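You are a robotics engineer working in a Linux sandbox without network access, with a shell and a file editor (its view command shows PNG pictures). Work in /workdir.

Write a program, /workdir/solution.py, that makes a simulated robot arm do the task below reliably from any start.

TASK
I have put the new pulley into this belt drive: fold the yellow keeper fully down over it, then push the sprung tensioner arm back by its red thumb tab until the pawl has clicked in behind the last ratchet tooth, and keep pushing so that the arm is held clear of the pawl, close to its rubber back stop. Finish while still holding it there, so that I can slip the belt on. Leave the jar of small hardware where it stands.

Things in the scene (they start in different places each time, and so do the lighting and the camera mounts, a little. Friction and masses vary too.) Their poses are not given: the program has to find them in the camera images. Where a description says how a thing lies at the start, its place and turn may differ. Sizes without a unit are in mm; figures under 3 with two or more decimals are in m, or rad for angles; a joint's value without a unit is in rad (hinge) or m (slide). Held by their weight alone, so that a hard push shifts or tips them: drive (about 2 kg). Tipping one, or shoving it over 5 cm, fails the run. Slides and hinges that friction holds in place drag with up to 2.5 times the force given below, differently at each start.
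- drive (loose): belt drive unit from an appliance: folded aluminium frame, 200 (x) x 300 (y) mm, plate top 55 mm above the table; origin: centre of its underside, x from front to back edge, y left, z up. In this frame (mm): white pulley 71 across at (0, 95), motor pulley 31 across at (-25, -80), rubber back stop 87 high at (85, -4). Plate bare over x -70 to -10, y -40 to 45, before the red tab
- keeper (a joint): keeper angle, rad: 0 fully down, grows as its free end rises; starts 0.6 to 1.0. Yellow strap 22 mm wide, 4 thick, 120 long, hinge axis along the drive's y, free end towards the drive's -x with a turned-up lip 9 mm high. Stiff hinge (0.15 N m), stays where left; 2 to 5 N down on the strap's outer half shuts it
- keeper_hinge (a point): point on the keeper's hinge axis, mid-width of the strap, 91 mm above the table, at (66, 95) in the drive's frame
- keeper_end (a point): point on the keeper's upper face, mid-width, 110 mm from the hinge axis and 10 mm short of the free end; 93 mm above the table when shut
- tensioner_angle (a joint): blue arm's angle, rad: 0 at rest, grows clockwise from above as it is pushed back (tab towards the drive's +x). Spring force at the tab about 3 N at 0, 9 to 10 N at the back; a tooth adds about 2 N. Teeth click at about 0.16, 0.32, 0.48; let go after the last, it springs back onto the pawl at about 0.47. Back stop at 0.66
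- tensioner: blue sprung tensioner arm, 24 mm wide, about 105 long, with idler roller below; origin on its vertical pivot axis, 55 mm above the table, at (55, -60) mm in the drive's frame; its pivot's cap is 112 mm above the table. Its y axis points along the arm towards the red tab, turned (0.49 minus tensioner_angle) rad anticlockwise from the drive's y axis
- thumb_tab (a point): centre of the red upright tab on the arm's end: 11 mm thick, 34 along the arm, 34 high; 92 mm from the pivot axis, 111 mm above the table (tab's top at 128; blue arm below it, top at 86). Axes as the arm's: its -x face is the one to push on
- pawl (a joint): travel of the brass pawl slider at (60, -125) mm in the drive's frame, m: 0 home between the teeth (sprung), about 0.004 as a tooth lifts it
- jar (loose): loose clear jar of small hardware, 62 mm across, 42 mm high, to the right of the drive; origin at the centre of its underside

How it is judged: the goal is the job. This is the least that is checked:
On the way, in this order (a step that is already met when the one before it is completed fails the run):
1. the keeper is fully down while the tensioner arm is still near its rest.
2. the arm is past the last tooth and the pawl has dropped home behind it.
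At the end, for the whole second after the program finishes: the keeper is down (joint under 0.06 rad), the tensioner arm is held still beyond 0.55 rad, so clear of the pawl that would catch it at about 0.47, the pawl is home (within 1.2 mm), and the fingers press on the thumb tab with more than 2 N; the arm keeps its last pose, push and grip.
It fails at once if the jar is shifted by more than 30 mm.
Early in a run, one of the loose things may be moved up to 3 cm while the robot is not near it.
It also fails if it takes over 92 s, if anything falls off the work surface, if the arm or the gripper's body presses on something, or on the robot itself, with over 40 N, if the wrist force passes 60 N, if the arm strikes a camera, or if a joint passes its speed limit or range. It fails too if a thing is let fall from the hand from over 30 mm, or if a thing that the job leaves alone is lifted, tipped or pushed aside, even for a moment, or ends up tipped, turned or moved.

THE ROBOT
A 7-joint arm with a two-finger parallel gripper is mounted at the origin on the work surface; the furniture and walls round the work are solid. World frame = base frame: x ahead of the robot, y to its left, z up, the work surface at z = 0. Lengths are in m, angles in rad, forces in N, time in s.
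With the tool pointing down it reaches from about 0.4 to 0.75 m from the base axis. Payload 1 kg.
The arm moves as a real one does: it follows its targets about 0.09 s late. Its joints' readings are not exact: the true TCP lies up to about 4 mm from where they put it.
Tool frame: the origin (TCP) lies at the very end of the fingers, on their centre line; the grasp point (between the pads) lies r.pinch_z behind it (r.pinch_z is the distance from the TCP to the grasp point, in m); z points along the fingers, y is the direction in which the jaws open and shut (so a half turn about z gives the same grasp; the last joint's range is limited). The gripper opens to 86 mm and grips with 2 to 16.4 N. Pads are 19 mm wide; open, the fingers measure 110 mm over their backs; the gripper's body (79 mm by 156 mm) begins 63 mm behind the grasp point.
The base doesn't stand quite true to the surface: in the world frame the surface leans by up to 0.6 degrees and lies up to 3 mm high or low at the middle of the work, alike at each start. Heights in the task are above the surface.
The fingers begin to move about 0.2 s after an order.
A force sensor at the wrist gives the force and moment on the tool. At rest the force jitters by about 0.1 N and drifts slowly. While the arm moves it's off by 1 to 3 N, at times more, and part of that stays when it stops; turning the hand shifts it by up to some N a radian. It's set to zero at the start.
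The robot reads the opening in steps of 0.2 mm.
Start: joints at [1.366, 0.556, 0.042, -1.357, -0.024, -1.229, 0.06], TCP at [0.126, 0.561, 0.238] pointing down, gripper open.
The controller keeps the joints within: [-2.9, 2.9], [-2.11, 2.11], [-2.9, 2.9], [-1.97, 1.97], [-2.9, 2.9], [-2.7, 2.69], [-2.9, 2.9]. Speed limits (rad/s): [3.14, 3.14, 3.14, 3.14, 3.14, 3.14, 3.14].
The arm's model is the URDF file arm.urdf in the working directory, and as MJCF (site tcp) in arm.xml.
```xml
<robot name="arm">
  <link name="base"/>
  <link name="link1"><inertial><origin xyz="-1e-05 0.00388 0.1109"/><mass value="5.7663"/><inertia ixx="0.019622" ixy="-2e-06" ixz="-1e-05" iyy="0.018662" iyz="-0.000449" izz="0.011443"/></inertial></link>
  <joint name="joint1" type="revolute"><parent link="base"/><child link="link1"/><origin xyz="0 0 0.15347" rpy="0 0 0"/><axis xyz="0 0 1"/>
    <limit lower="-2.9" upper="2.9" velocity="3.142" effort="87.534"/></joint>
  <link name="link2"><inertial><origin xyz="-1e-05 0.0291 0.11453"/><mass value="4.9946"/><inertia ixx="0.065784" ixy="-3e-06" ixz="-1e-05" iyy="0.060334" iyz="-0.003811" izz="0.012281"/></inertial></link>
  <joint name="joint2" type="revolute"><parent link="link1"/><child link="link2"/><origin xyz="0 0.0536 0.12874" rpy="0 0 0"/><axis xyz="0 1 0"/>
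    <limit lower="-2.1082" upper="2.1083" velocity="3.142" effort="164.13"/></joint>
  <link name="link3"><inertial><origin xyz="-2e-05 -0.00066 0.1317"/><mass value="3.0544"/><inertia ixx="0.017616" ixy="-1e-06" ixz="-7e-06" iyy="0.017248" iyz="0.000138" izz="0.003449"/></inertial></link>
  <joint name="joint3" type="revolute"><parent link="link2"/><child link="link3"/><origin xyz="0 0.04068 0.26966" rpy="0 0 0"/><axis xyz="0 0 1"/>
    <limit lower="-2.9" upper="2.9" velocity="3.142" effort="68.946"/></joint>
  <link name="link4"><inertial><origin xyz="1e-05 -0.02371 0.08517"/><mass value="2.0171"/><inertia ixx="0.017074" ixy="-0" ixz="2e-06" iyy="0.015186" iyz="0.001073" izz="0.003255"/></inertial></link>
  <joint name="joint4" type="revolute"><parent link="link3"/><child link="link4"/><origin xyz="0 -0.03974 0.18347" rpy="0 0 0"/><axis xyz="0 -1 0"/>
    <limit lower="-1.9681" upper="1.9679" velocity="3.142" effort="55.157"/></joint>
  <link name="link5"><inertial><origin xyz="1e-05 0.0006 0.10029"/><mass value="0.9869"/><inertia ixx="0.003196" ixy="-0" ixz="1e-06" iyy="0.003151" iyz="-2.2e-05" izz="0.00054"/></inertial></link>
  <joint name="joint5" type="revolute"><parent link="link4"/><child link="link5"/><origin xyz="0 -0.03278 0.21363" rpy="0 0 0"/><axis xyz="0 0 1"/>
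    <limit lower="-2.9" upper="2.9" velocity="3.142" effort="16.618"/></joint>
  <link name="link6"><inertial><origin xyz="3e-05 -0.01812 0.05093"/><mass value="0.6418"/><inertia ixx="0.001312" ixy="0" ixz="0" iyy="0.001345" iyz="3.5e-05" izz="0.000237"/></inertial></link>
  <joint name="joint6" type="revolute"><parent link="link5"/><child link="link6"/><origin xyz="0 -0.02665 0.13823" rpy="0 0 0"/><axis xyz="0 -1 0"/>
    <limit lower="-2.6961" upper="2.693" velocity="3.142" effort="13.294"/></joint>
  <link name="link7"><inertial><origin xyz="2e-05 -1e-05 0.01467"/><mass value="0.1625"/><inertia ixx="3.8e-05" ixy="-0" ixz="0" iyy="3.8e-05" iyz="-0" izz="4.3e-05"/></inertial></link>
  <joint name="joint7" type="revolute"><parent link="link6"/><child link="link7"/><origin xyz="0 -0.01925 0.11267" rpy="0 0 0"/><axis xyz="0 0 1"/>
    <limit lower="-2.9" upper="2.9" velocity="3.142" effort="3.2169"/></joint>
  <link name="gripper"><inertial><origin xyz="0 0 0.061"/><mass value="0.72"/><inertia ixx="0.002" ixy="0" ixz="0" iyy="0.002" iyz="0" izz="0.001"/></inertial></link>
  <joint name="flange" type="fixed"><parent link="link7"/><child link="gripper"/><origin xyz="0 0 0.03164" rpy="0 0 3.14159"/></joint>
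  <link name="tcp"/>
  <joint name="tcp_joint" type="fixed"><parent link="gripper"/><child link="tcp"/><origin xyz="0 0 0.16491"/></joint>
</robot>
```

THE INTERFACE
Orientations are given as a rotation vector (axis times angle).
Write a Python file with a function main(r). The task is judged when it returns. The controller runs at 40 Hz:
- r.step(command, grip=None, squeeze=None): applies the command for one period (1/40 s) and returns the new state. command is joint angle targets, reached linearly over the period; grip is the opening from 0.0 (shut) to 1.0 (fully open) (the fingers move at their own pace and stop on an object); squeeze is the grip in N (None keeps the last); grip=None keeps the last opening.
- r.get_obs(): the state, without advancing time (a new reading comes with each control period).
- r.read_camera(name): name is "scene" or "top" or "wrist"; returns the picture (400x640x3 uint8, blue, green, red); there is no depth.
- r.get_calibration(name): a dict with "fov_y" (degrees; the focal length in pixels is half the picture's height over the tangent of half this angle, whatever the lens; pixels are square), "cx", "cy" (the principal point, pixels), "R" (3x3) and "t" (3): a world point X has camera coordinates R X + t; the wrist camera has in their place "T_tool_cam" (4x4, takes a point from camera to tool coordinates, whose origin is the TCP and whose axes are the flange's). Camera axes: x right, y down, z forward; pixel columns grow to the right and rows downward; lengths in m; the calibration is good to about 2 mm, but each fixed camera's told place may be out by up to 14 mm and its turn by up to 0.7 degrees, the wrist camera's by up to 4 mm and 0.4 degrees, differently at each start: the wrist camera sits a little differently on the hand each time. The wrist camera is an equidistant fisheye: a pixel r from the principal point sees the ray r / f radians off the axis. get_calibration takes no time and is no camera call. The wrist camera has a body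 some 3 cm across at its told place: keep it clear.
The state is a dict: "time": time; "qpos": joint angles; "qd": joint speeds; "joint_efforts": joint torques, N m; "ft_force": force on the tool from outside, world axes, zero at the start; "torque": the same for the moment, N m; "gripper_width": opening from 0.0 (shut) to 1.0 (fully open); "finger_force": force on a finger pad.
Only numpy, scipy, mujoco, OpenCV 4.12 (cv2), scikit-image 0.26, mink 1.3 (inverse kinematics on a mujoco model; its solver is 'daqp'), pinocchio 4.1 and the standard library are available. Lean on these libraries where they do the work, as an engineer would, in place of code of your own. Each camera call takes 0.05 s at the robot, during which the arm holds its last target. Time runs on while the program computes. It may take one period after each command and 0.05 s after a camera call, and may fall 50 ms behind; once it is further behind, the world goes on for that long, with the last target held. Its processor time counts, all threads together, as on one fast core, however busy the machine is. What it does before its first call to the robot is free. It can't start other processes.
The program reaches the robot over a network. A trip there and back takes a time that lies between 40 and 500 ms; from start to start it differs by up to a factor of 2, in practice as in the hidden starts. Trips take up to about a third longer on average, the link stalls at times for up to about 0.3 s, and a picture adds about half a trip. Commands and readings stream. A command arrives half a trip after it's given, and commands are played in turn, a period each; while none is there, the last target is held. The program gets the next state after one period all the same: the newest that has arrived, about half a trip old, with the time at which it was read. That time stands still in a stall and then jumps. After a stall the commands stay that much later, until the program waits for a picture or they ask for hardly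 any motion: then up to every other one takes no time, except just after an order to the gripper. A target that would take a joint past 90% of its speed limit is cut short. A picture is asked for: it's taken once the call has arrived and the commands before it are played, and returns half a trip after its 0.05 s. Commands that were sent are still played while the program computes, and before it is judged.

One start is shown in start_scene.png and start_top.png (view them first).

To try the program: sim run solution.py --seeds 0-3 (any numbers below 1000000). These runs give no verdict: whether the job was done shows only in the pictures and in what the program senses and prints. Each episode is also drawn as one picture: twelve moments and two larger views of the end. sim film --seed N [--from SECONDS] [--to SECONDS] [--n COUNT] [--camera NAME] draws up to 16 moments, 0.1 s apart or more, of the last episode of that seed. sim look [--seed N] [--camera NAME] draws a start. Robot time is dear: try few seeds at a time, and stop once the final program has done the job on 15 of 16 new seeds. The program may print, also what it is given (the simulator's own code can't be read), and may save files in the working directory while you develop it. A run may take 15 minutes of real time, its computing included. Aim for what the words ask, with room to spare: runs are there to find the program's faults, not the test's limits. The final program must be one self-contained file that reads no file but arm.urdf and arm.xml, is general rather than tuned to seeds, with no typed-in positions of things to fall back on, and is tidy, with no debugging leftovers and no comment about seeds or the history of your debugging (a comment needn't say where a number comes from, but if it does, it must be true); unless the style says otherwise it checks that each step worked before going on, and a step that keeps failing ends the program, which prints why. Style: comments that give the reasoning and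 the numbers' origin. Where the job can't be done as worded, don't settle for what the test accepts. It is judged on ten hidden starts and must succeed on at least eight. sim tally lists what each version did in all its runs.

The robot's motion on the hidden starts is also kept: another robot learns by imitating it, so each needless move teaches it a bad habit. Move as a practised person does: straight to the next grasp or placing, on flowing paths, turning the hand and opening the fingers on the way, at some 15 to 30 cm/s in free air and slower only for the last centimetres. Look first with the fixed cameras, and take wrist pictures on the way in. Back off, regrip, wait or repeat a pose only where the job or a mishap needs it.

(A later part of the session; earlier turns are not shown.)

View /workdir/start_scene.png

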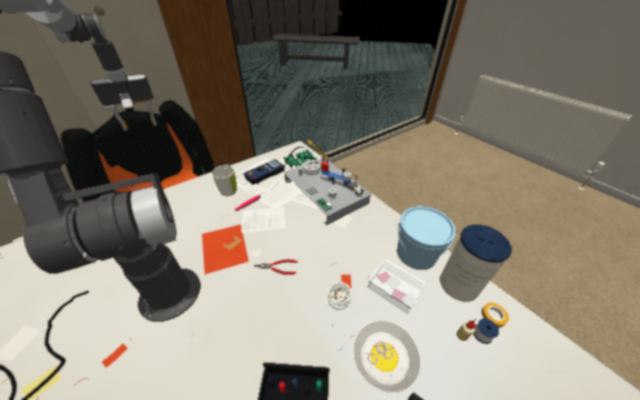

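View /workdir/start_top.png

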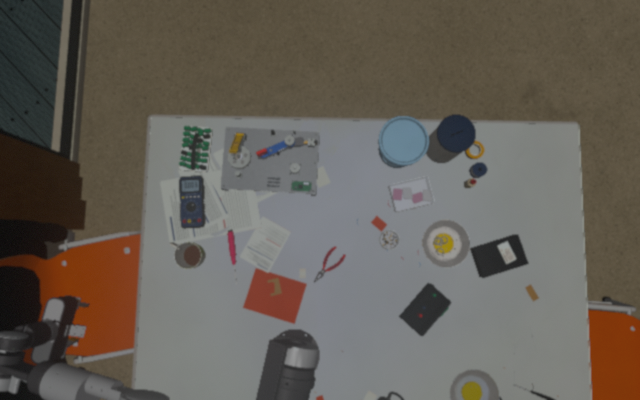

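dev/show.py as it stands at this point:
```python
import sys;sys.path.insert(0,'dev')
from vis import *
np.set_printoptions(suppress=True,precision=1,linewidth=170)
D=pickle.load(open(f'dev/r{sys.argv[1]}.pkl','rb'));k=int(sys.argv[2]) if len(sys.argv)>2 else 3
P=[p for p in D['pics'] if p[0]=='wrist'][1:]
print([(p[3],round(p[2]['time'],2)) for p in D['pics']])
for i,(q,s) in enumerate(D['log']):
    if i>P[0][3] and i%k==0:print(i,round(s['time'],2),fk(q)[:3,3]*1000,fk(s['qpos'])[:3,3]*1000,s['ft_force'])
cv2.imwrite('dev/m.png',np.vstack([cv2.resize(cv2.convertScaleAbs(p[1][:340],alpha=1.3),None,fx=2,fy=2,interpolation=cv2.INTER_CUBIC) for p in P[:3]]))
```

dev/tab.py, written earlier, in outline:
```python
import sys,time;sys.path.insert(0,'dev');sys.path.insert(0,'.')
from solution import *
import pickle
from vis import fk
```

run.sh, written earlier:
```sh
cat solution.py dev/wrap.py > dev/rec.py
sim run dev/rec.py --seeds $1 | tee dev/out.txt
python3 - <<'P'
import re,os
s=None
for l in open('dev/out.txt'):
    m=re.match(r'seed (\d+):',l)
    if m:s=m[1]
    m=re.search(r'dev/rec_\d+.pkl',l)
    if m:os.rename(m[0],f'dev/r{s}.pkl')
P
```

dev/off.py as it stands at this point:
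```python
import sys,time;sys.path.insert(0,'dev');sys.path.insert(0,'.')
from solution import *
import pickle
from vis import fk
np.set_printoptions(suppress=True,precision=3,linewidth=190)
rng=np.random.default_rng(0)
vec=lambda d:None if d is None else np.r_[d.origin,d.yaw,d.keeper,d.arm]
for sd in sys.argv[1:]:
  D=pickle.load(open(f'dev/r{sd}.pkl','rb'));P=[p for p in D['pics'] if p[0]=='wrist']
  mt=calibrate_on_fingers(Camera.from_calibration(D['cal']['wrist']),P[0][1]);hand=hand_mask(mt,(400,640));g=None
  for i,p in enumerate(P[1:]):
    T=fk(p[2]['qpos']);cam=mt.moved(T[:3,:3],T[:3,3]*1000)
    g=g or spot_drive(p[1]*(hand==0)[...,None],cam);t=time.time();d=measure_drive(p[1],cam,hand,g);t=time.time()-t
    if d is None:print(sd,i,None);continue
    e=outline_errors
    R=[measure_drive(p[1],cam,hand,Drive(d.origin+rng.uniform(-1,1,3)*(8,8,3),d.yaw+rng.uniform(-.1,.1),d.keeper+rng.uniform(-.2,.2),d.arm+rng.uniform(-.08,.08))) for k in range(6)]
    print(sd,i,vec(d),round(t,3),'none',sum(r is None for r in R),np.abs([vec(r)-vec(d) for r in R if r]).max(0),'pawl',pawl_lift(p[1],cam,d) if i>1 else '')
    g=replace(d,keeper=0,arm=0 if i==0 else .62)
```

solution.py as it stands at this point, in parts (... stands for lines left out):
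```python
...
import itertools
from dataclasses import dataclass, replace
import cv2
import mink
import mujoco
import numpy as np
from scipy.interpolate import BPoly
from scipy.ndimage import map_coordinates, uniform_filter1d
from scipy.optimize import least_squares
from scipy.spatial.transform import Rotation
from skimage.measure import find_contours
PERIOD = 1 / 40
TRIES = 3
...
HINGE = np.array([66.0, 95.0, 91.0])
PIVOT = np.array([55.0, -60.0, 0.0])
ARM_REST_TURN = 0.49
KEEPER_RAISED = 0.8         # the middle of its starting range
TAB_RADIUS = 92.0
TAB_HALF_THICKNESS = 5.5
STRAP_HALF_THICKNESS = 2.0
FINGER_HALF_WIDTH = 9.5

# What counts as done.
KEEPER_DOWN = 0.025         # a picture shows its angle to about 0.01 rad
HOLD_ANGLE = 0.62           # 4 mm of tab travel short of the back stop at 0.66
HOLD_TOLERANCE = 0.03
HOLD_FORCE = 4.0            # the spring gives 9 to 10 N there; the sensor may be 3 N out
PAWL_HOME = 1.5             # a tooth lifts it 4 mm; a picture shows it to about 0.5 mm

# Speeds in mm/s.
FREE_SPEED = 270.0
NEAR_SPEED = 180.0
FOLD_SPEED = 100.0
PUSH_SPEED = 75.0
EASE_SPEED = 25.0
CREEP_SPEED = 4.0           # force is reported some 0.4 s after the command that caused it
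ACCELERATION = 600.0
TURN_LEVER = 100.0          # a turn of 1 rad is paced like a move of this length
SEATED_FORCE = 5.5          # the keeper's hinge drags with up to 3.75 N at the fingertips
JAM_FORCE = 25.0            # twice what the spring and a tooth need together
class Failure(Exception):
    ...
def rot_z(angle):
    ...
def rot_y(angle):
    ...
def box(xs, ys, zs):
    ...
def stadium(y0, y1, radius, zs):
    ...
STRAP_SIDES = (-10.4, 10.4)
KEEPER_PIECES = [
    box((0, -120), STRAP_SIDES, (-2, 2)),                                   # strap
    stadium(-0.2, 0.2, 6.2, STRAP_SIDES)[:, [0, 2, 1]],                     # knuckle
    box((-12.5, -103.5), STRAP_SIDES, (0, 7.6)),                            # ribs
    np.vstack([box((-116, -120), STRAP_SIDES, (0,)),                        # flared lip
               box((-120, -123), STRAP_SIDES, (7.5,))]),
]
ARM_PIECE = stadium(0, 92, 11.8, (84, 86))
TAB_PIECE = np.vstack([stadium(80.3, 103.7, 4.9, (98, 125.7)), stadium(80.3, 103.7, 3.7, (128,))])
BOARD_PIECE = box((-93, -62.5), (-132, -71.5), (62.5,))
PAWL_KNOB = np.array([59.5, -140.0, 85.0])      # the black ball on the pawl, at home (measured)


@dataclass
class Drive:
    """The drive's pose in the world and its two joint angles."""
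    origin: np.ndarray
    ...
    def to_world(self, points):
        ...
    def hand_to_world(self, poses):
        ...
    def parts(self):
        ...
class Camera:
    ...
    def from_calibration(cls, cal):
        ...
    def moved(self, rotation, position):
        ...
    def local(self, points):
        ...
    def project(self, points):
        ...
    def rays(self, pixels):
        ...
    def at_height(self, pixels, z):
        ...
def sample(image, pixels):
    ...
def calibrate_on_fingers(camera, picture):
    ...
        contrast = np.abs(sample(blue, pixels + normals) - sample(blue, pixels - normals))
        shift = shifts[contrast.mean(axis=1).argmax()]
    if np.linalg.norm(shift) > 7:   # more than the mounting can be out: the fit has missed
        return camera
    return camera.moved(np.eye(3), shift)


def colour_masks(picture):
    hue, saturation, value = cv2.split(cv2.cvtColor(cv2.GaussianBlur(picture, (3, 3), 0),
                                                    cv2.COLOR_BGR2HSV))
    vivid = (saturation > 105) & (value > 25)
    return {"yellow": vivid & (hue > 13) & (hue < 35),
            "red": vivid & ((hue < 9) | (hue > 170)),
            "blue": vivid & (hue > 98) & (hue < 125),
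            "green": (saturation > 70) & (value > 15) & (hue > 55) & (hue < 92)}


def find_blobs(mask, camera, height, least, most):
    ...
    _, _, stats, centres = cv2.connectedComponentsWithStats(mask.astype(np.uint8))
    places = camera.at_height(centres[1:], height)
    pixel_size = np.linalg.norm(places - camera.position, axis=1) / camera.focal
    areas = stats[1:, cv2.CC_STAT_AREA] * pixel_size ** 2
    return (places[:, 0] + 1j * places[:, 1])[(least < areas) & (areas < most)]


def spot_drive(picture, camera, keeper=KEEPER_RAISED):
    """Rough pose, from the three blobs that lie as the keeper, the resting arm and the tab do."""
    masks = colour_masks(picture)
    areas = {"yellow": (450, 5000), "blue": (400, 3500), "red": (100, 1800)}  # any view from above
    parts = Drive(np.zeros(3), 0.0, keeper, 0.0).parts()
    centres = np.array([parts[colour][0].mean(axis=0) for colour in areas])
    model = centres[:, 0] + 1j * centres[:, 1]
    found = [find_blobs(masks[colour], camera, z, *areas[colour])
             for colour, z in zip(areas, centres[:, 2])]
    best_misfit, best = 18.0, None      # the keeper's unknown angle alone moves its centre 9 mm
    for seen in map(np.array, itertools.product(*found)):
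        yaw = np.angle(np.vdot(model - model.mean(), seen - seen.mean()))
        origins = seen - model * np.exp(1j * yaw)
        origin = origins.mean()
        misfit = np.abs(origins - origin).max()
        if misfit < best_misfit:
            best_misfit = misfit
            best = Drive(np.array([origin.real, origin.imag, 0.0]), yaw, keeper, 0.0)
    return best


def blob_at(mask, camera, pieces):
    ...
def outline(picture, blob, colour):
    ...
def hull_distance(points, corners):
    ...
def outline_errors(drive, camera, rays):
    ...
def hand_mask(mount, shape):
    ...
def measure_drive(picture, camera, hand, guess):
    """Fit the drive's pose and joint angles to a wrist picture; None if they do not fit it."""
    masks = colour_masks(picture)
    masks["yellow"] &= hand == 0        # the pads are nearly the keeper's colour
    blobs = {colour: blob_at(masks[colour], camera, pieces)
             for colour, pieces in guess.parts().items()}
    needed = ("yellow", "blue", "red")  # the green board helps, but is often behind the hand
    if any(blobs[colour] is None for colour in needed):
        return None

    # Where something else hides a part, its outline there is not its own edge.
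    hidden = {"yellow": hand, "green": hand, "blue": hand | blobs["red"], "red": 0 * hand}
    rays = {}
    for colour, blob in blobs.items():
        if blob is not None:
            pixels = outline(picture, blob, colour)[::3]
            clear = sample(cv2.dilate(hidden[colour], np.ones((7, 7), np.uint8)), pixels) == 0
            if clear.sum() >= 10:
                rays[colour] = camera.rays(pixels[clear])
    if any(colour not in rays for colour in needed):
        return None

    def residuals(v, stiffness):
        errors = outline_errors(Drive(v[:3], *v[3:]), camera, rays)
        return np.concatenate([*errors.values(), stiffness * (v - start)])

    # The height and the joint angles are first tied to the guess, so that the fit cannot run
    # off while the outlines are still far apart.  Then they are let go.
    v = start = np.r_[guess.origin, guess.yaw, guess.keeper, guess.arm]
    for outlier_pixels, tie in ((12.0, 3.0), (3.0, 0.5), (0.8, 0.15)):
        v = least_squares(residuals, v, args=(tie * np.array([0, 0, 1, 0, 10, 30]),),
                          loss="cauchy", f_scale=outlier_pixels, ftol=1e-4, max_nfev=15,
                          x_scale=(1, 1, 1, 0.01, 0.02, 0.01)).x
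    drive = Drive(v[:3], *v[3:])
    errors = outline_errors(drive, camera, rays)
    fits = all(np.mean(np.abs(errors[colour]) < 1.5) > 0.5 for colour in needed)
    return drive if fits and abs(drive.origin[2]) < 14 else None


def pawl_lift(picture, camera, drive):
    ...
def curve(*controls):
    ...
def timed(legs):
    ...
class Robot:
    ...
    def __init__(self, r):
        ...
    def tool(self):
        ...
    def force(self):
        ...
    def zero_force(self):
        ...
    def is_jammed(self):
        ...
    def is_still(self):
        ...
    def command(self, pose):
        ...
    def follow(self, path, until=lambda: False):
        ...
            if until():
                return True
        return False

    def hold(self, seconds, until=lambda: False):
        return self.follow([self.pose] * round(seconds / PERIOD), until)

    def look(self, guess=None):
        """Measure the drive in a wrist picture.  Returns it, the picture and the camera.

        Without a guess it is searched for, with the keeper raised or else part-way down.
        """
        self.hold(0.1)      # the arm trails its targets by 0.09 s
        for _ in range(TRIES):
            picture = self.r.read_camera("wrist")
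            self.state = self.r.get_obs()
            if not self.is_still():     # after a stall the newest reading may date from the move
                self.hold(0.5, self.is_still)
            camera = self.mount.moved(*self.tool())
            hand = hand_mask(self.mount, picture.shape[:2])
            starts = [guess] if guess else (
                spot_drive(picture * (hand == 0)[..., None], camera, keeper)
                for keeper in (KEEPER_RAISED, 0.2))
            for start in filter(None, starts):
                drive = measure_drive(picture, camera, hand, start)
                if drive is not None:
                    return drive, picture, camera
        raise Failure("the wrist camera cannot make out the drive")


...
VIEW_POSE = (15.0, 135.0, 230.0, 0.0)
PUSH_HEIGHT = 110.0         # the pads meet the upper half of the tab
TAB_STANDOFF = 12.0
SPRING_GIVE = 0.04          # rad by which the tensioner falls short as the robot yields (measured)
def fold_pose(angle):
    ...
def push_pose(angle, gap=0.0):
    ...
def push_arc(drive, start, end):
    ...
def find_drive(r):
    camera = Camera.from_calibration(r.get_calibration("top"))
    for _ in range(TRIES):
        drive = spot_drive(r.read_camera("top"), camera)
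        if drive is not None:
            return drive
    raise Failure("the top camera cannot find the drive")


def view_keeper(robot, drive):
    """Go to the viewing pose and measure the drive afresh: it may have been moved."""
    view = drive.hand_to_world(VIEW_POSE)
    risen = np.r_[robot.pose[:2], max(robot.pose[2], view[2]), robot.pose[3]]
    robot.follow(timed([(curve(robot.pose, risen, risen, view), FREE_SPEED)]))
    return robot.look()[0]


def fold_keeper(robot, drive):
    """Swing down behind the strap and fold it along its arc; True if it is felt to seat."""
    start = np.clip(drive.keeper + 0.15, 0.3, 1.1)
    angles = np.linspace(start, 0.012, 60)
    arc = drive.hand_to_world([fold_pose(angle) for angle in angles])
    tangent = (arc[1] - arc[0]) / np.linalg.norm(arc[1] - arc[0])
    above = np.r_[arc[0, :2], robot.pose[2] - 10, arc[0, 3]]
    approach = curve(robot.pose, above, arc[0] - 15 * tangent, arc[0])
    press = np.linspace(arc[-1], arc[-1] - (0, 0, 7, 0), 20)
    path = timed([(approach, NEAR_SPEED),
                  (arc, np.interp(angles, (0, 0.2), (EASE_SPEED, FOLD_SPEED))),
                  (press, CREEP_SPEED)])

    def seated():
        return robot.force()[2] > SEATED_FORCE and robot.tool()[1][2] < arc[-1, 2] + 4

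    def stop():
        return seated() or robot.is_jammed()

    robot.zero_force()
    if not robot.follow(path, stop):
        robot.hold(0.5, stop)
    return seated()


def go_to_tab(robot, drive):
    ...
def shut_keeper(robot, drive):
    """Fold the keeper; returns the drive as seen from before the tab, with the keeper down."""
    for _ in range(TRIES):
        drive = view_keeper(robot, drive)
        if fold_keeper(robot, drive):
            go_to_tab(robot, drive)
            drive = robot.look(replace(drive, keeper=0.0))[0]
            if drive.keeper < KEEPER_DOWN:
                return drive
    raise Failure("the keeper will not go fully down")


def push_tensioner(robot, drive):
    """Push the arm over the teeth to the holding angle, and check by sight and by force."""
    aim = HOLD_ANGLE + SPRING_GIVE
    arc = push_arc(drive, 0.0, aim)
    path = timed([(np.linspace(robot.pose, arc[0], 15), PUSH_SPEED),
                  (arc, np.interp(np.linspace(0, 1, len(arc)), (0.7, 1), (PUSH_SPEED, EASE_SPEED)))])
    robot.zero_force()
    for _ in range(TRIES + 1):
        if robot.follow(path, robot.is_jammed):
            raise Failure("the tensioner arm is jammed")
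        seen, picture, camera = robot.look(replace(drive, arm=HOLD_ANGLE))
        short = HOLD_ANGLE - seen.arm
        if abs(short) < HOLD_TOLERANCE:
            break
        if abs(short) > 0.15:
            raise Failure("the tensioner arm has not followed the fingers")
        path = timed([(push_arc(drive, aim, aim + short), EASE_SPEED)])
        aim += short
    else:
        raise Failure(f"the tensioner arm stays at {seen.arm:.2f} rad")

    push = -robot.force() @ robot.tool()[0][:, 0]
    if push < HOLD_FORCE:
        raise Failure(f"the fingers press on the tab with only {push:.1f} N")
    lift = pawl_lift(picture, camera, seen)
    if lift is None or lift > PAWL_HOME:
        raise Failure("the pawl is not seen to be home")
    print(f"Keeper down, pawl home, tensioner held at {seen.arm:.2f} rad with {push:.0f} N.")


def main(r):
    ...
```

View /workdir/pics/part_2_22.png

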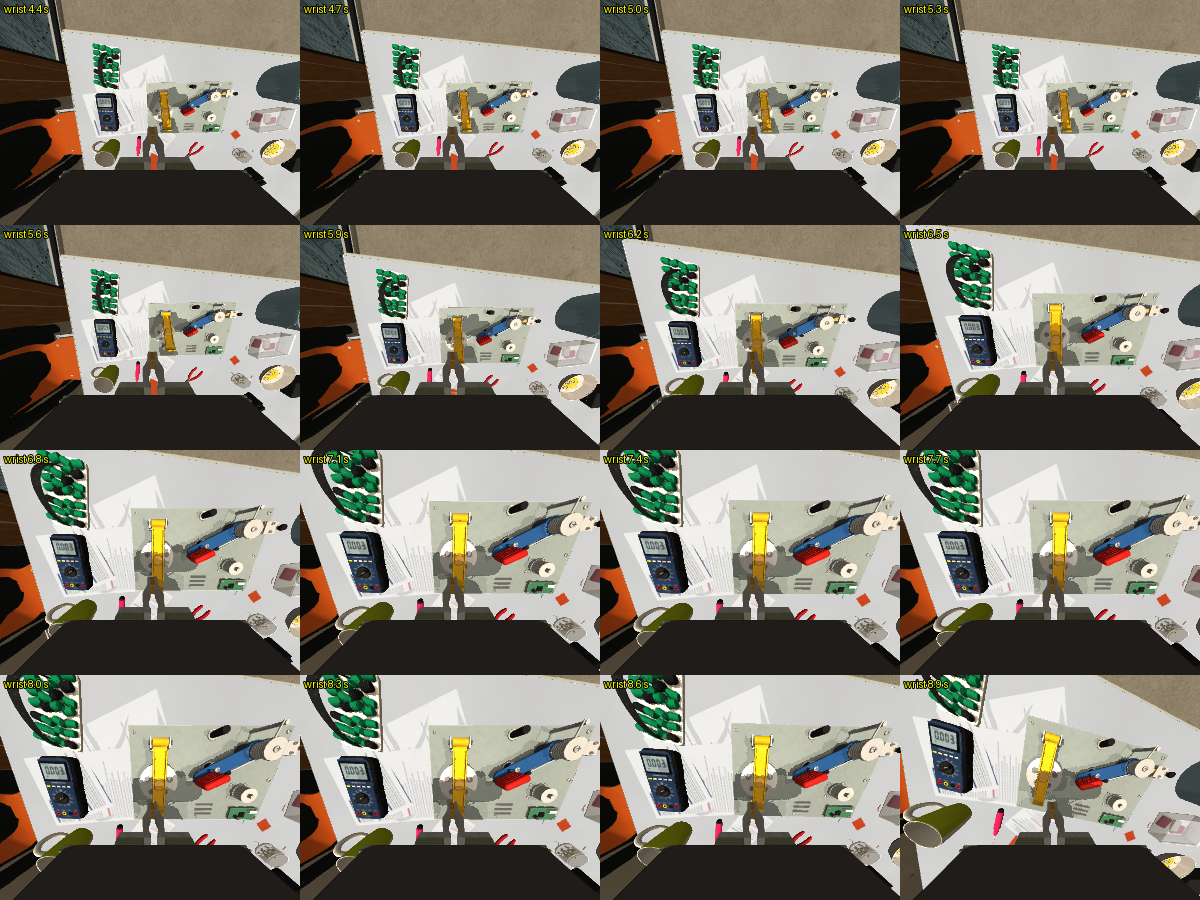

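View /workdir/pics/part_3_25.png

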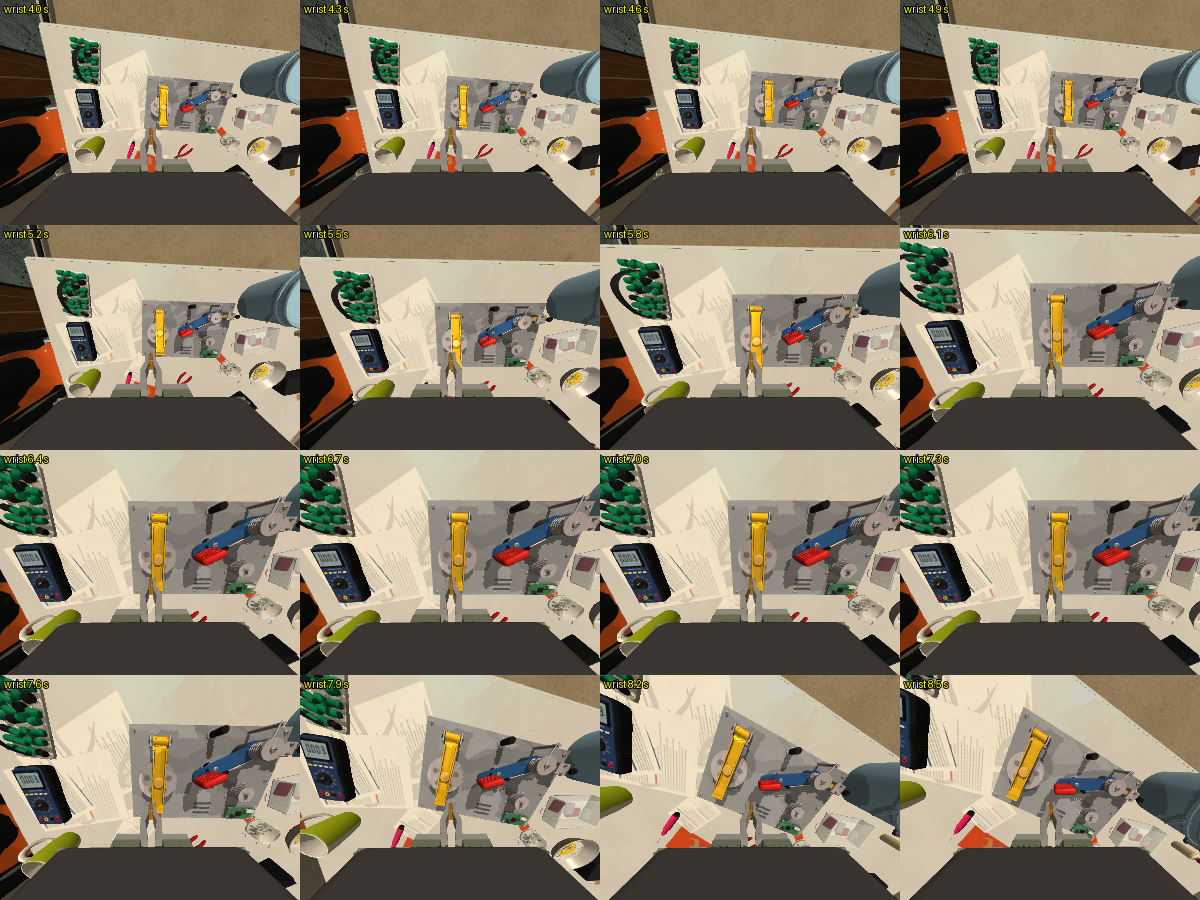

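```bash
cd /workdir; python3 - <<'E'
s=open('solution.py').read()
def between(a,b,new):
    global s
    i=s.index(a);j=s.index(b,i) if b else len(s);s=s[:i]+new+s[j:]
def rep(a,b):
    global s
    assert a in s,a
    s=s.replace(a,b)
rep("def spot_drive(picture, camera, keeper=KEEPER_RAISED):","def spot_drive(picture, camera, keeper, arm):")
rep("lie as the keeper, the resting arm and the tab do.","lie as keeper, arm and tab do at these angles.")
rep("0.0, keeper, 0.0).parts()","0.0, keeper, arm).parts()")
rep("yaw, keeper, 0.0)","yaw, keeper, arm)")
rep('spot_drive(r.read_camera("top"), camera)','spot_drive(r.read_camera("top"), camera, KEEPER_RAISED, 0.0)')
rep("    return drive if fits and abs(drive.origin[2]) < 14 else None\n",'''    possible = abs(drive.origin[2]) < 14 and -0.1 < drive.keeper < 1.3 and -0.1 < drive.arm < 0.75
    return drive if fits and possible else None


def starting_points(picture, camera, hand, guess):
    """Where to start the fit: at the guess, or else wherever the drive is spotted afresh."""
    yield guess
    uncovered = picture * (hand == 0)[..., None]
    for keeper in (guess.keeper, KEEPER_RAISED, 0.2):
        spotted = spot_drive(uncovered, camera, keeper, guess.arm)
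        if spotted is not None:
            yield spotted
''')
between("    def look(self, guess=None)","        self.hold(0.1)",'''    def look(self, guess):
        """Measure the drive in a wrist picture.  Returns it, the picture and the camera."""
''')
between("            starts = [guess]","                drive = measure_drive","            for start in starting_points(picture, camera, hand, guess):\n")
rep("-140.0, 85.0","-138.7, 85.0")
rep("PAWL_HOME = 1.5             # a tooth lifts it 4 mm; a picture shows it to about 0.5 mm","PAWL_HOME = 2.0             # a tooth lifts it 4 mm; a picture shows it to about 1 mm")
between("def view_keeper","    def seated():",'''def fold_start(drive):
    """The angle on the keeper's arc at which the fingertips are some 14 mm off the strap."""
    return np.clip(drive.keeper + 0.15, 0.3, 1.15)


def approach_keeper(robot, drive):
    """Come in above the keeper and down behind its strap, measuring the drive at both places.

    The first picture makes the descent safe.  The second is the one to fold by: the drive may
    still be moved while the hand is as far off as the viewing pose.
    """
    view = drive.hand_to_world(VIEW_POSE)
    risen = np.r_[robot.pose[:2], max(robot.pose[2], view[2]), robot.pose[3]]
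    robot.follow(timed([(curve(robot.pose, risen, risen, view), FREE_SPEED)]))
    drive = robot.look(drive)[0]

    poised = drive.hand_to_world(fold_pose(fold_start(drive)))
    above = np.r_[poised[:2], robot.pose[2] - 10, poised[3]]
    robot.follow(timed([(curve(robot.pose, above, poised), NEAR_SPEED)]))
    return robot.look(drive)[0]


def fold_keeper(robot, drive):
    """Fold the strap along its arc; True if it is felt to seat."""
    angles = np.linspace(fold_start(drive), 0.012, 60)
    arc = drive.hand_to_world([fold_pose(angle) for angle in angles])
    offset = robot.pose - arc[0]
    legs = []
    if np.linalg.norm(offset[:2]) > 10:     # the drive was moved: hop over to the strap's new place
        hop = (0, 0, 25, 0)
        legs.append((curve(robot.pose, robot.pose + hop, arc[0] + hop, arc[0]), FOLD_SPEED))
    else:
        arc = arc + offset * np.linspace(3, -3, len(arc)).clip(0)[:, None] / 3
    legs.append((arc, np.interp(angles, (0, 0.2), (EASE_SPEED, FOLD_SPEED))))
    legs.append((np.linspace(arc[-1], arc[-1] - (0, 0, 7, 0), 20), CREEP_SPEED))

''')
rep("np.linspace(3, -3, len(arc)).clip(0)[:, None] / 3","np.linspace(1, -1, len(arc)).clip(0)[:, None]     # fades by half-way")
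rep("    if not robot.follow(path, stop):","    if not robot.follow(timed(legs), stop):")
rep("drive = view_keeper(robot, drive)","drive = approach_keeper(robot, drive)")
rep("arc = push_arc(drive, 0.0, aim)","arc = push_arc(drive, drive.arm, aim)")
open('solution.py','w').write(s)
E
sed -i 's/spot_drive(p\[1\]\*(hand==0)\[...,None\],cam)/spot_drive(p[1]*(hand==0)[...,None],cam,.8,0)/' dev/off.py dev/tab.py
bash dev/run.sh 22; bash dev/run.sh 25; bash dev/run.sh 26-29;  sed -i 's/P\[:3\]/P[:2]/' dev/show.py; python3 dev/show.py 25 4 | head -50
```

View /workdir/dev/m.png

```text
seed 22: ran (17.42 s, 0.28 s of it while the program computed)
  peaks (forces smoothed over 0.04 s; joint_speed as a share of its limit): {'wrist_N': 15.01, 'joint_speed': 0.37}
  printed:
    fit [526.359, 18.489, 0.276, 0.111, 0.787, 0.002]
    fit [543.055, 8.928, 0.229, 0.113, 0.84, 0.004]
    fit [546.327, 7.295, 2.038, 0.114, 0.004, 0.0]
    fit [544.131, 8.332, 1.063, 0.114, 0.011, 0.615]
    pawl 0.12310545018215333
    Keeper down, pawl home, tensioner held at 0.61 rad with 8 N.
    after [-8.8  0.6  7.8] fit [544.133, 8.276, 0.955, 0.115, 0.012, 0.614]
    dev/rec_2241690.pkl
seed 22 drawn, picture: /workdir/pics/film_13_22.png
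1 run
seed 25: ran (15.68 s, 0.38 s of it while the program computed)
  peaks (forces smoothed over 0.04 s; joint_speed as a share of its limit): {'wrist_N': 14.44, 'joint_speed': 0.37}
  printed:
    fit [524.914, -45.603, 0.26, 0.012, 0.612, 0.003]
    fit [539.806, -58.053, 0.053, 0.012, 0.68, 0.002]
    fit [542.721, -59.416, 1.969, 0.013, 0.006, -0.001]
    fit [540.916, -58.568, 0.776, 0.013, 0.017, 0.613]
    pawl -0.33652531361867943
    Keeper down, pawl home, tensioner held at 0.61 rad with 9 N.
    after [-8.8  1.1  8. ] fit [541.009, -58.716, 0.854, 0.015, 0.017, 0.613]
    dev/rec_2242038.pkl
seed 25 drawn, picture: /workdir/pics/film_14_25.png
1 run
seed 26: ran (14.89 s, 0.38 s of it while the program computed)
  peaks (forces smoothed over 0.04 s; joint_speed as a share of its limit): {'wrist_N': 15.46, 'joint_speed': 0.38}
  printed:
    fit [467.116, 82.08, -2.564, 0.53, 0.931, 0.001]
    fit [486.044, 94.081, -1.467, 0.532, 0.959, 0.003]
    fit [490.119, 96.634, 0.917, 0.537, 0.011, 0.002]
    fit [488.022, 95.451, 1.109, 0.534, 0.027, 0.609]
    pawl -1.1084591620461612
    Keeper down, pawl home, tensioner held at 0.61 rad with 9 N.
    after [-7.8 -4.1  7.7] fit [488.104, 95.428, 1.094, 0.535, 0.028, 0.609]
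    dev/rec_2242451.pkl
seed 27: ran (17.25 s, 0.33 s of it while the program computed)
  peaks (forces smoothed over 0.04 s; joint_speed as a share of its limit): {'wrist_N': 13.32, 'joint_speed': 0.35}
  printed:
    fit [589.726, 61.808, -1.118, -0.348, 0.965, -0.003]
    fit [590.488, 62.718, 1.091, -0.339, 1.122, 0.004]
    fit [593.381, 62.069, 1.562, -0.337, -0.001, -0.002]
    fit [590.882, 62.808, 0.991, -0.341, -0.017, 0.627]
    pawl 0.5132578800884832
    Keeper down, pawl home, tensioner held at 0.63 rad with 10 N.
    after [-12.4   0.3   6.7] fit [590.929, 62.739, 0.98, -0.34, -0.017, 0.627]
    dev/rec_2242435.pkl
seed 28: ran (17.41 s, 0.47 s of it while the program computed)
  peaks (forces smoothed over 0.04 s; joint_speed as a share of its limit): {'wrist_N': 14.09, 'joint_speed': 0.37}
  printed:
    fit [521.766, -20.456, -1.115, -0.277, 0.607, 0.002]
    fit [503.34, -5.62, -0.606, -0.275, 0.75, 0.005]
    fit [507.387, -6.472, 2.085, -0.274, -0.002, -0.002]
    fit [504.272, -5.617, 1.066, -0.274, -0.008, 0.626]
    pawl 0.3943541524471481
    Keeper down, pawl home, tensioner held at 0.63 rad with 9 N.
    after [-10.    1.    7.1] fit [504.263, -5.669, 0.962, -0.273, -0.008, 0.626]
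    dev/rec_2242426.pkl
seed 29: ran (16.57 s, 0.41 s of it while the program computed)
  peaks (forces smoothed over 0.04 s; joint_speed as a share of its limit): {'wrist_N': 15.74, 'joint_speed': 0.38}
  printed:
    fit [450.541, 81.755, -0.178, 0.358, 0.661, 0.004]
    fit None
    fit [440.73, 109.797, -0.198, 0.357, 0.682, 0.003]
    fit [443.341, 112.222, 1.451, 0.366, 0.004, 0.002]
    fit [441.915, 110.183, 0.926, 0.359, 0.012, 0.611]
    pawl -0.4231384634709742
    Keeper down, pawl home, tensioner held at 0.61 rad with 10 N.
    after [-8.  -6.   7.3] fit [441.994, 110.155, 0.924, 0.36, 0.013, 0.61]
    dev/rec_2242422.pkl
seed 26 drawn, picture: /workdir/pics/film_18_26.png
seed 27 drawn, picture: /workdir/pics/film_18_27.png
seed 28 drawn, picture: /workdir/pics/film_18_28.png
seed 29 drawn, picture: /workdir/pics/film_18_29.png
4 run
[(0, 0.33), (0, 0.82), (121, 4.34), (163, 5.96), (306, 10.17), (384, 12.67), (424, 14.17)]
124 4.53 [515.   83.7 229.9] [514.6  84.5 230.1] [-0.2  0.5  0.2]
128 4.62 [517.   80.  228.5] [514.6  84.6 230. ] [-0.2  0.6  0.1]
132 4.72 [521.4  72.  223.8] [514.7  84.  230. ] [-0.3  0.4  0.3]
136 4.83 [526.8  62.1 212.9] [514.7  84.  230. ] [-0.2  0.6  0.1]
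140 4.92 [530.8  54.8 197.3] [515.2  83.4 229.8] [-0.   0.6  0.1]
144 5.03 [532.8  51.1 180.3] [517.3  78.7 228.1] [-0.8  0.9  0.6]
148 5.12 [533.5  49.8 166.7] [523.   69.7 222.1] [-0.4 -0.   0.9]
152 5.22 [533.7  49.5 158.9] [530.6  59.6 210.8] [0.  0.6 0.5]
156 5.33 [533.7  49.5 156.7] [535.   52.9 195. ] [ 0.1  0.4 -0.6]
160 5.42 [533.7  49.5 156.7] [536.1  49.7 177.6] [ 0.8  0.5 -0.6]
164 6.17 [533.7  49.5 156.7] [533.8  48.5 156.3] [-0.1  0.6  0.1]
168 6.27 [533.8  49.5 158.7] [533.8  48.7 156.2] [-0.2  0.7  0.1]
172 6.38 [534.9  48.7 165.8] [533.7  48.5 156.2] [-0.2  0.5  0. ]
176 6.47 [539.2  46.1 173.9] [533.6  48.8 156.2] [-0.4  0.7  0.2]
180 6.58 [546.5  41.6 176.2] [533.6  49.3 156.2] [-0.2  0.6 -0. ]
184 6.67 [552.1  38.1 169.8] [532.5  49.2 156.3] [ 0.4  0.4 -0.2]
188 6.78 [552.3  37.1 160.7] [531.1  48.9 162.6] [-1.5  0.6 -0.8]
192 6.87 [545.7  37.  154. ] [538.7  49.  173. ] [-0.2  1.2  0.8]
196 6.97 [538.5  36.9 147.1] [548.5  42.6 179.4] [-0.4  0.3  2. ]
200 7.07 [532.1  36.9 139.4] [552.8  38.8 172.7] [ 0.3 -0.3 -0.1]
204 7.17 [526.5  36.8 131.2] [554.5  37.6 161.7] [ 1.9  0.4 -0.2]
208 7.28 [521.8  36.7 122.4] [546.2  37.2 153.1] [-0.3  0.7  0.6]
212 7.37 [518.   36.7 113.2] [538.7  36.3 143.7] [0.  1.7 0.8]
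216 7.47 [515.6  36.7 105.2] [534.2  36.2 136.9] [1.6 1.8 1.7]
220 7.58 [514.2  36.7  99.4] [528.7  35.4 129.2] [2.8 1.4 1.1]
224 7.67 [513.6  36.6  95.5] [523.3  35.1 122.2] [2.8 0.6 0.5]
228 7.78 [513.4  36.6  94. ] [520.   35.3 115.7] [ 2.1 -0.3  1.7]
232 7.87 [513.4  36.6  93.6] [516.9  35.7 107.9] [ 1.8 -0.4  1.7]
236 7.97 [513.4  36.6  93.2] [514.7  36.  100.4] [1.9 0.1 1.4]
240 8.07 [513.4  36.6  92.8] [513.6  36.2  95.9] [2.  0.1 1.7]
244 8.18 [513.4  36.6  92.4] [513.1  36.4  94.2] [1.5 0.  1.8]
248 8.28 [513.4  36.6  92. ] [513.1  36.4  93.8] [ 1.3 -0.1  2.6]
252 8.38 [513.4  36.6  91.6] [513.2  36.4  93.7] [ 0.5 -0.1  4.8]
256 8.47 [513.4  36.6  91.3] [513.2  36.3  93.7] [-0.2  0.2  7.1]
260 8.57 [513.4  36.6  92.3] [513.2  36.3  93.6] [-0.6  0.2  8.7]
264 8.65 [513.4  36.6  96.2] [513.2  36.3  93.6] [-1.   0.2  9.8]
268 8.77 [513.3  35.5 104.1] [513.2  36.3  93.6] [-1.4  0.4 11.5]
272 8.85 [513.   27.4 113.3] [513.2  36.4  93.5] [-1.7  0.3 12.2]
276 8.97 [512.8  12.3 117. ] [513.2  36.3  93.5] [-1.4  0.3 11.8]
280 9.07 [513.4  -3.5 117.6] [513.1  36.3  93.7] [ 3.  -0.1  4.9]
284 9.18 [514.9 -19.2 116.8] [503.7  36.7  97.1] [-2.   1.4 -1.5]
288 9.28 [518.  -33.9 115.1] [508.5  29.5 108.7] [0.4 1.6 0.5]
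292 9.38 [522.3 -44.3 112.8] [507.7  13.2 111.8] [ 0.1  0.2 -0.1]
296 9.47 [526.3 -48.8 110.7] [508.1  -2.1 112.1] [-0.1  1.1 -0.4]
300 9.57 [527.6 -49.7 110.1] [510.6 -18.1 113.9] [-0.3  0.5 -0.6]
304 9.68 [527.6 -49.7 110.1] [514.9 -32.3 113.8] [-0.4  0.4  0.3]
308 10.32 [527.8 -49.7 110.1] [527.2 -48.7 110.2] [-0.3  0.5  0.2]
312 10.42 [530.7 -48.7 110.5] [527.4 -49.1 110.2] [-0.3  0.2  0.2]
316 10.52 [537.3 -46.6 111.4] [527.2 -49.1 109.7] [-0.3  0.5 -0.1]
```

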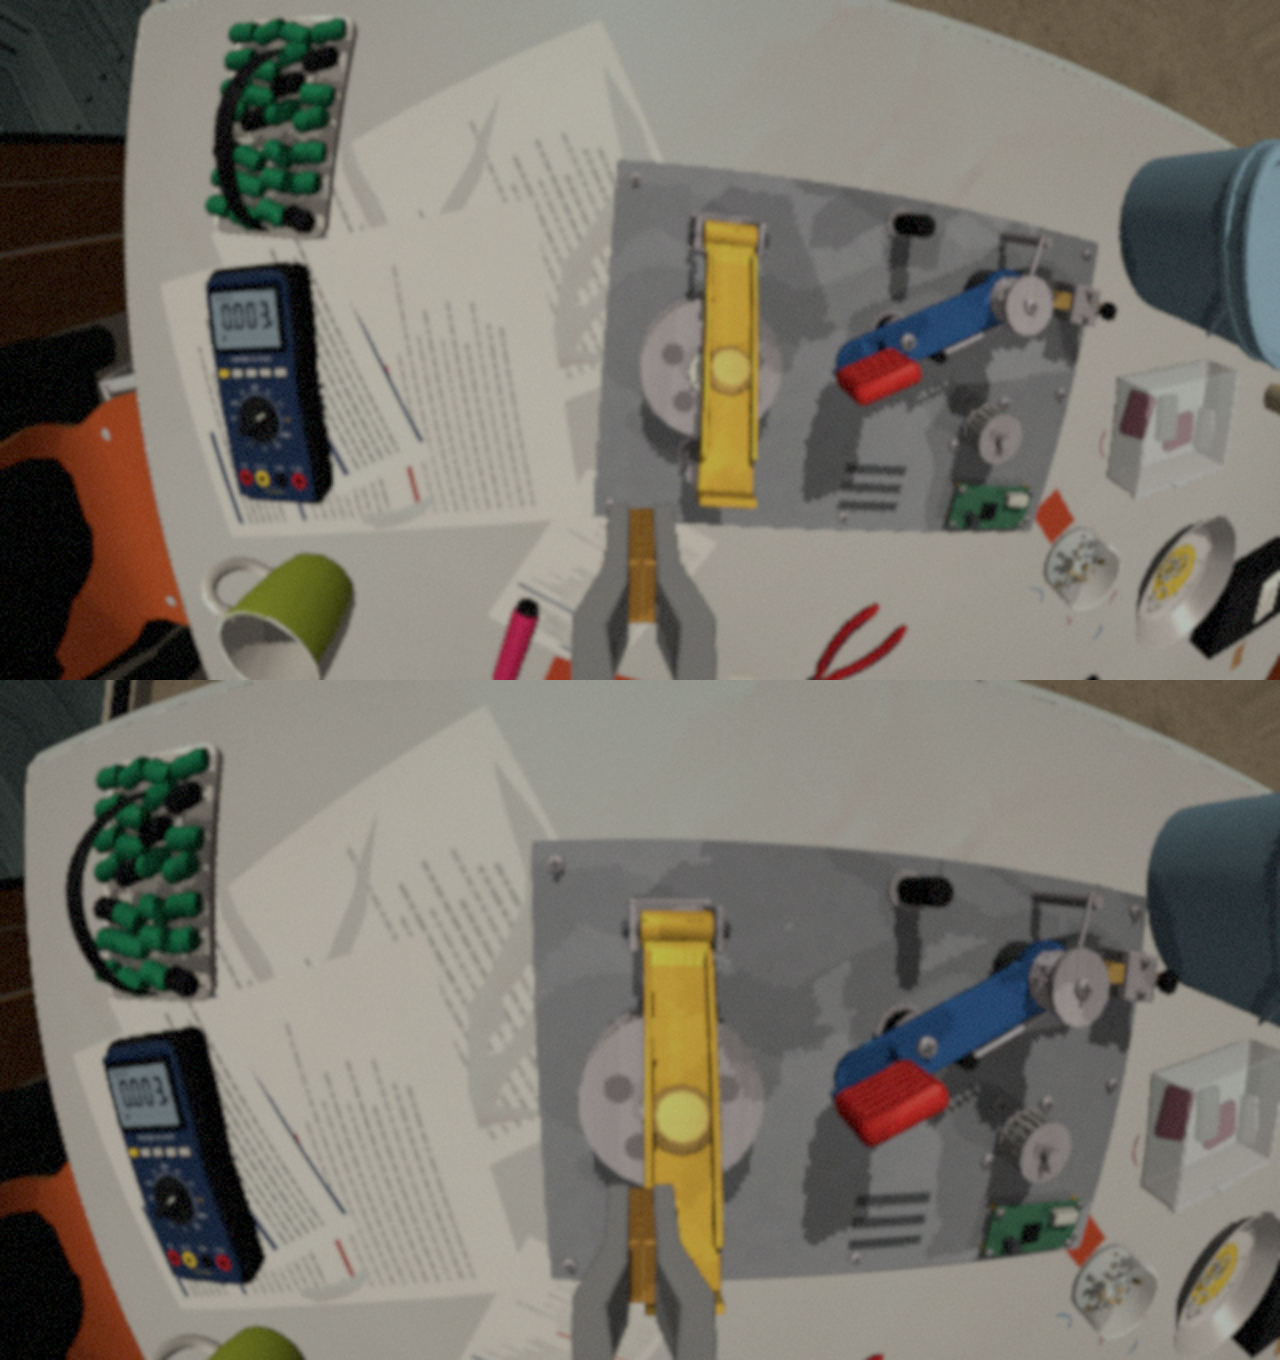

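```bash
cd /workdir; python3 - <<'E'
s=open('solution.py').read()
def between(a,b,new):
    global s
    i=s.index(a);j=s.index(b,i) if b else len(s);s=s[:i]+new+s[j:]
def rep(a,b):
    global s
    assert a in s,a
    s=s.replace(a,b)
rep('''NEAR_SPEED)]))
    return robot.look(drive)[0]
''','''NEAR_SPEED)]))
    return replace(robot.look(drive)[0], keeper=drive.keeper)   # its slope no longer shows
''')
between("    if np.linalg.norm(offset[:2]) > 10:","    legs.append((arc, np.interp",'''    if np.linalg.norm(offset[:3]) > 8:
        # The drive was moved: step across to the strap, backing off if it has come closer.
        away = (arc[0] - arc[1]) / np.linalg.norm(arc[0] - arc[1])
        back = 1.5 * max(-offset @ away, 0) * away
        legs.append((curve(robot.pose, robot.pose + back, arc[0] + 8 * away, arc[0]), FOLD_SPEED))
    else:
        arc += offset * np.linspace(1, -1, len(arc)).clip(0)[:, None]   # gone by half-way down
''')
rep('''        return robot.force()[2] > SEATED_FORCE and robot.tool()[1][2] < arc[-1, 2] + 4
''','''        # At another height the fingers have met something else, such as the pulley.
        return robot.force()[2] > SEATED_FORCE and abs(robot.tool()[1][2] - seat_height) < 4
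''')
rep("    def seated():","    seat_height = drive.hand_to_world(fold_pose(0.0))[2]\n\n    def seated():")
rep("CREEP_SPEED))\n\n    seat_height","CREEP_SPEED))\n    seat_height")
open('solution.py','w').write(s)
E
cat solution.py dev/wrap.py > dev/inject.py; cat >> dev/inject.py <<'E'
_ak=approach_keeper;_n=[0]
def approach_keeper(robot,drive):
    d=_ak(robot,drive);_n[0]+=1
    return replace(d,origin=d.origin+rot_z(d.yaw)@(0,27,0)) if _n[0]==1 else d
E
sim run dev/inject.py --seeds 30; bash dev/run.sh 31-34
```

```text
seed 30: ran (21.84 s, 0.47 s of it while the program computed)
  peaks (forces smoothed over 0.04 s; joint_speed as a share of its limit): {'wrist_N': 26.02, 'joint_speed': 0.34}
  printed:
    fit [458.052, 8.739, -2.667, 0.406, 0.913, 0.0]
    fit [473.546, 20.264, -1.784, 0.407, 0.965, -0.0]
    fit [475.651, 19.991, -2.03, 0.407, 0.634, 0.004]
    fit [474.085, 20.761, -1.493, 0.406, 0.79, -0.003]
    fit [477.923, 22.288, 0.864, 0.412, 0.011, -0.0]
    fit [475.291, 21.147, 0.401, 0.409, 0.023, 0.608]
    pawl -0.5042395052911518
    Keeper down, pawl home, tensioner held at 0.61 rad with 8 N.
    after [-6.5 -3.7  7.8] fit [475.351, 21.108, 0.388, 0.41, 0.023, 0.608]
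    dev/rec_2243229.pkl
seed 30 drawn, picture: /workdir/pics/film_19_30.png
1 run
seed 31: ran (15.9 s, 0.38 s of it while the program computed)
  peaks (forces smoothed over 0.04 s; joint_speed as a share of its limit): {'wrist_N': 14.01, 'joint_speed': 0.37}
  printed:
    fit None
    fit [571.277, -9.217, 1.671, 0.137, 0.883, 0.001]
    fit [571.088, -8.52, 1.378, 0.144, 1.063, 0.005]
    fit [572.596, -8.514, -0.611, 0.147, 0.001, 0.002]
    fit [572.272, -8.029, 1.268, 0.14, -0.02, 0.596]
    pawl -0.1290524955134032
    Keeper down, pawl home, tensioner held at 0.60 rad with 9 N.
    after [-8.3 -1.1  6.9] fit [572.343, -8.18, 1.345, 0.143, -0.02, 0.597]
    dev/rec_2243913.pkl
seed 32: ran (15.9 s, 0.37 s of it while the program computed)
  peaks (forces smoothed over 0.04 s; joint_speed as a share of its limit): {'wrist_N': 15.45, 'joint_speed': 0.38}
  printed:
    fit None
    fit [466.721, -6.2, -3.191, -0.129, 0.864, 0.001]
    fit None
    fit [492.278, 2.903, -1.012, -0.125, 0.875, 0.002]
    fit [496.967, 2.105, 1.125, -0.123, 0.006, -0.001]
    fit [493.786, 3.448, 0.562, -0.126, 0.013, 0.622]
    pawl 0.026767560707597754
    Keeper down, pawl home, tensioner held at 0.62 rad with 9 N.
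    after [-10.2   0.2   7.8] fit [493.847, 3.278, 0.606, -0.124, 0.011, 0.622]
    dev/rec_2244005.pkl
seed 33: ran (15.44 s, 0.3 s of it while the program computed)
  peaks (forces smoothed over 0.04 s; joint_speed as a share of its limit): {'wrist_N': 12.82, 'joint_speed': 0.35}
  printed:
    fit [617.602, 110.902, 0.784, -0.085, 0.841, 0.002]
    fit [616.727, 111.746, -0.613, -0.083, 0.984, 0.002]
    fit [621.419, 111.335, 1.846, -0.08, 0.006, -0.001]
    fit [618.184, 111.923, 0.594, -0.082, 0.009, 0.63]
    pawl -0.015250095954397103
    Keeper down, pawl home, tensioner held at 0.63 rad with 8 N.
    after [-7.7 -1.2  6. ] fit [618.189, 111.915, 0.545, -0.082, 0.01, 0.63]
    dev/rec_2243964.pkl
seed 34: ran (15.29 s, 0.26 s of it while the program computed)
  peaks (forces smoothed over 0.04 s; joint_speed as a share of its limit): {'wrist_N': 13.97, 'joint_speed': 0.37}
  printed:
    fit [542.562, 86.178, 2.162, -0.021, 0.812, 0.001]
    fit [523.539, 95.653, 0.274, -0.021, 0.974, 0.004]
    fit [526.633, 95.445, 1.428, -0.018, -0.001, 0.001]
    fit [524.614, 96.16, 1.071, -0.021, -0.008, 0.615]
    pawl 0.27524957451384047
    Keeper down, pawl home, tensioner held at 0.61 rad with 8 N.
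    after [-8.8 -2.1  7.2] fit [524.719, 96.075, 1.106, -0.019, -0.008, 0.615]
    dev/rec_2243932.pkl
seed 31 drawn, picture: /workdir/pics/film_23_31.png
seed 32 drawn, picture: /workdir/pics/film_23_32.png
seed 33 drawn, picture: /workdir/pics/film_23_33.png
seed 34 drawn, picture: /workdir/pics/film_23_34.png
4 run
```

```bash
cd /workdir; for s in $(seq 100 159); do p=$(sim look --seed $s --camera top | awk '{print $2}'); mv $p dev/top_$s.png; done
cat > dev/stress.py <<'E'
from tab import *
import solution as S,glob
D=pickle.load(open('dev/r2.pkl','rb'));top=Camera.from_calibration(D['cal']['top'])
def deg(im,k):
    f=im.astype(np.float32)
    f=[f,f*.55,f*1.5,f*.85+20,f*(1.12,1,.88),f*(.85,1,1.12)][k];return f.clip(0,255).astype(np.uint8)
A=[];bad=np.zeros(6,int)
for f in sorted(glob.glob('dev/top_*.png')):
    im=cv2.imread(f);d=spot_drive(im,top,.8,0)
    if d is None:print('none',f);continue
    A.append(np.r_[d.origin[:2],d.yaw])
    for k in range(1,6):
        e=spot_drive(deg(im,k),top,.8,0);bad[k]+=e is None or np.linalg.norm(e.origin-d.origin)>15
A=np.array(A);print(len(A),A.min(0),A.max(0),'bad',bad)
bad=np.zeros((4,6),int);worst=np.zeros((4,6));fr=[]
for sd in (22,25,26,27,28,29,31,32,33,34):
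    D=pickle.load(open(f'dev/r{sd}.pkl','rb'));P=[p for p in D['pics'] if p[0]=='wrist'];mt=calibrate_on_fingers(Camera.from_calibration(D['cal']['wrist']),P[0][1]);hand=hand_mask(mt,(400,640))
    g=spot_drive([p for p in D['pics'] if p[0]=='top'][0][1],Camera.from_calibration(D['cal']['top']),.8,0)
    for i,p in enumerate(P[1:5]):
        T=fk(p[2]['qpos']);cam=mt.moved(T[:3,:3],T[:3,3]*1000)
        def go(im):
            for st in starting_points(im,cam,hand,g):
                d=measure_drive(im,cam,hand,st)
                if d:return d
        oe=S.outline_errors;last=[0]
        def spy(*a):last[0]=oe(*a);return last[0]
        S.outline_errors=spy;d=go(p[1]);S.outline_errors=oe;fr.append([np.mean(np.abs(last[0][c])<1.5) for c in('yellow','blue','red')])
        for k in range(1,6):
            e=go(deg(p[1],k))
            if e is None:bad[i,k]+=1
            else:worst[i,k]=max(worst[i,k],np.linalg.norm(e.origin-d.origin))
        g=replace(d,keeper=[d.keeper,0,0,0][i],arm=[0,0,.62,.62][i])
print(bad,worst,np.array(fr).reshape(-1,4,3).min(0),sep='\n')
E
python3 dev/stress.py
```

```text
76 [428.724 -41.632  -0.718] [636.102 122.98    0.649] bad [ 0  0  0  2  1 14]
[[0 0 0 0 6 1]
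 [0 0 0 0 7 0]
 [0 0 0 0 7 0]
 [0 0 0 0 8 3]]
[[0.    0.404 0.145 0.419 1.433 8.666]
 [0.    0.22  0.112 0.341 0.396 1.522]
 [0.    0.06  0.047 0.095 0.257 0.837]
 [0.    0.375 0.06  0.4   0.334 0.569]]
[[0.974 0.705 0.979]
 [0.857 0.746 0.983]
 [0.979 0.731 1.   ]
 [0.847 0.737 0.938]]
```

```bash
cd /workdir; python3 - <<'E'
s=open('solution.py').read()
def rep(a,b):
    global s
    assert a in s,a
    s=s.replace(a,b)
rep("def colour_masks(picture):",'''def white_balanced(picture):
    """Take out the light's tint.  The brightest quarter of a picture is mostly pale table."""
    pixels = picture[::6, ::6].reshape(-1, 3).astype(float)
    brightness = pixels.sum(axis=1)
    white = np.median(pixels[brightness >= np.percentile(brightness, 75)], axis=0) + 1
    return cv2.transform(picture, np.diag(white.mean() / white))


def colour_masks(picture):''')
rep('picture = self.r.read_camera("wrist")','picture = white_balanced(self.r.read_camera("wrist"))')
rep('spot_drive(r.read_camera("top"), camera,','spot_drive(white_balanced(r.read_camera("top")), camera,')
rep("(saturation > 105)","(saturation > 95)")
open('solution.py','w').write(s)
t=open('dev/stress.py').read()
t=t.replace("return f.clip(0,255).astype(np.uint8)","return white_balanced(f.clip(0,255).astype(np.uint8))").replace("spot_drive(im,top","spot_drive(deg(im,0),top").replace("go(p[1]);S","go(deg(p[1],0));S")
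open('dev/stress.py','w').write(t)
E
python3 dev/stress.py
```

```text
76 [428.762 -41.763  -0.714] [636.108 123.207   0.65 ] bad [0 0 0 1 0 0]
[[0 0 0 0 0 0]
 [0 0 0 0 0 0]
 [0 0 0 0 0 0]
 [0 0 0 0 0 0]]
[[0.    0.448 0.247 1.661 0.205 0.211]
 [0.    0.385 0.275 0.621 0.277 0.128]
 [0.    0.209 0.077 0.099 0.062 0.088]
 [0.    0.342 0.163 0.318 0.118 0.104]]
[[0.967 0.764 0.979]
 [0.852 0.743 0.983]
 [0.978 0.741 1.   ]
 [0.824 0.727 0.912]]
```

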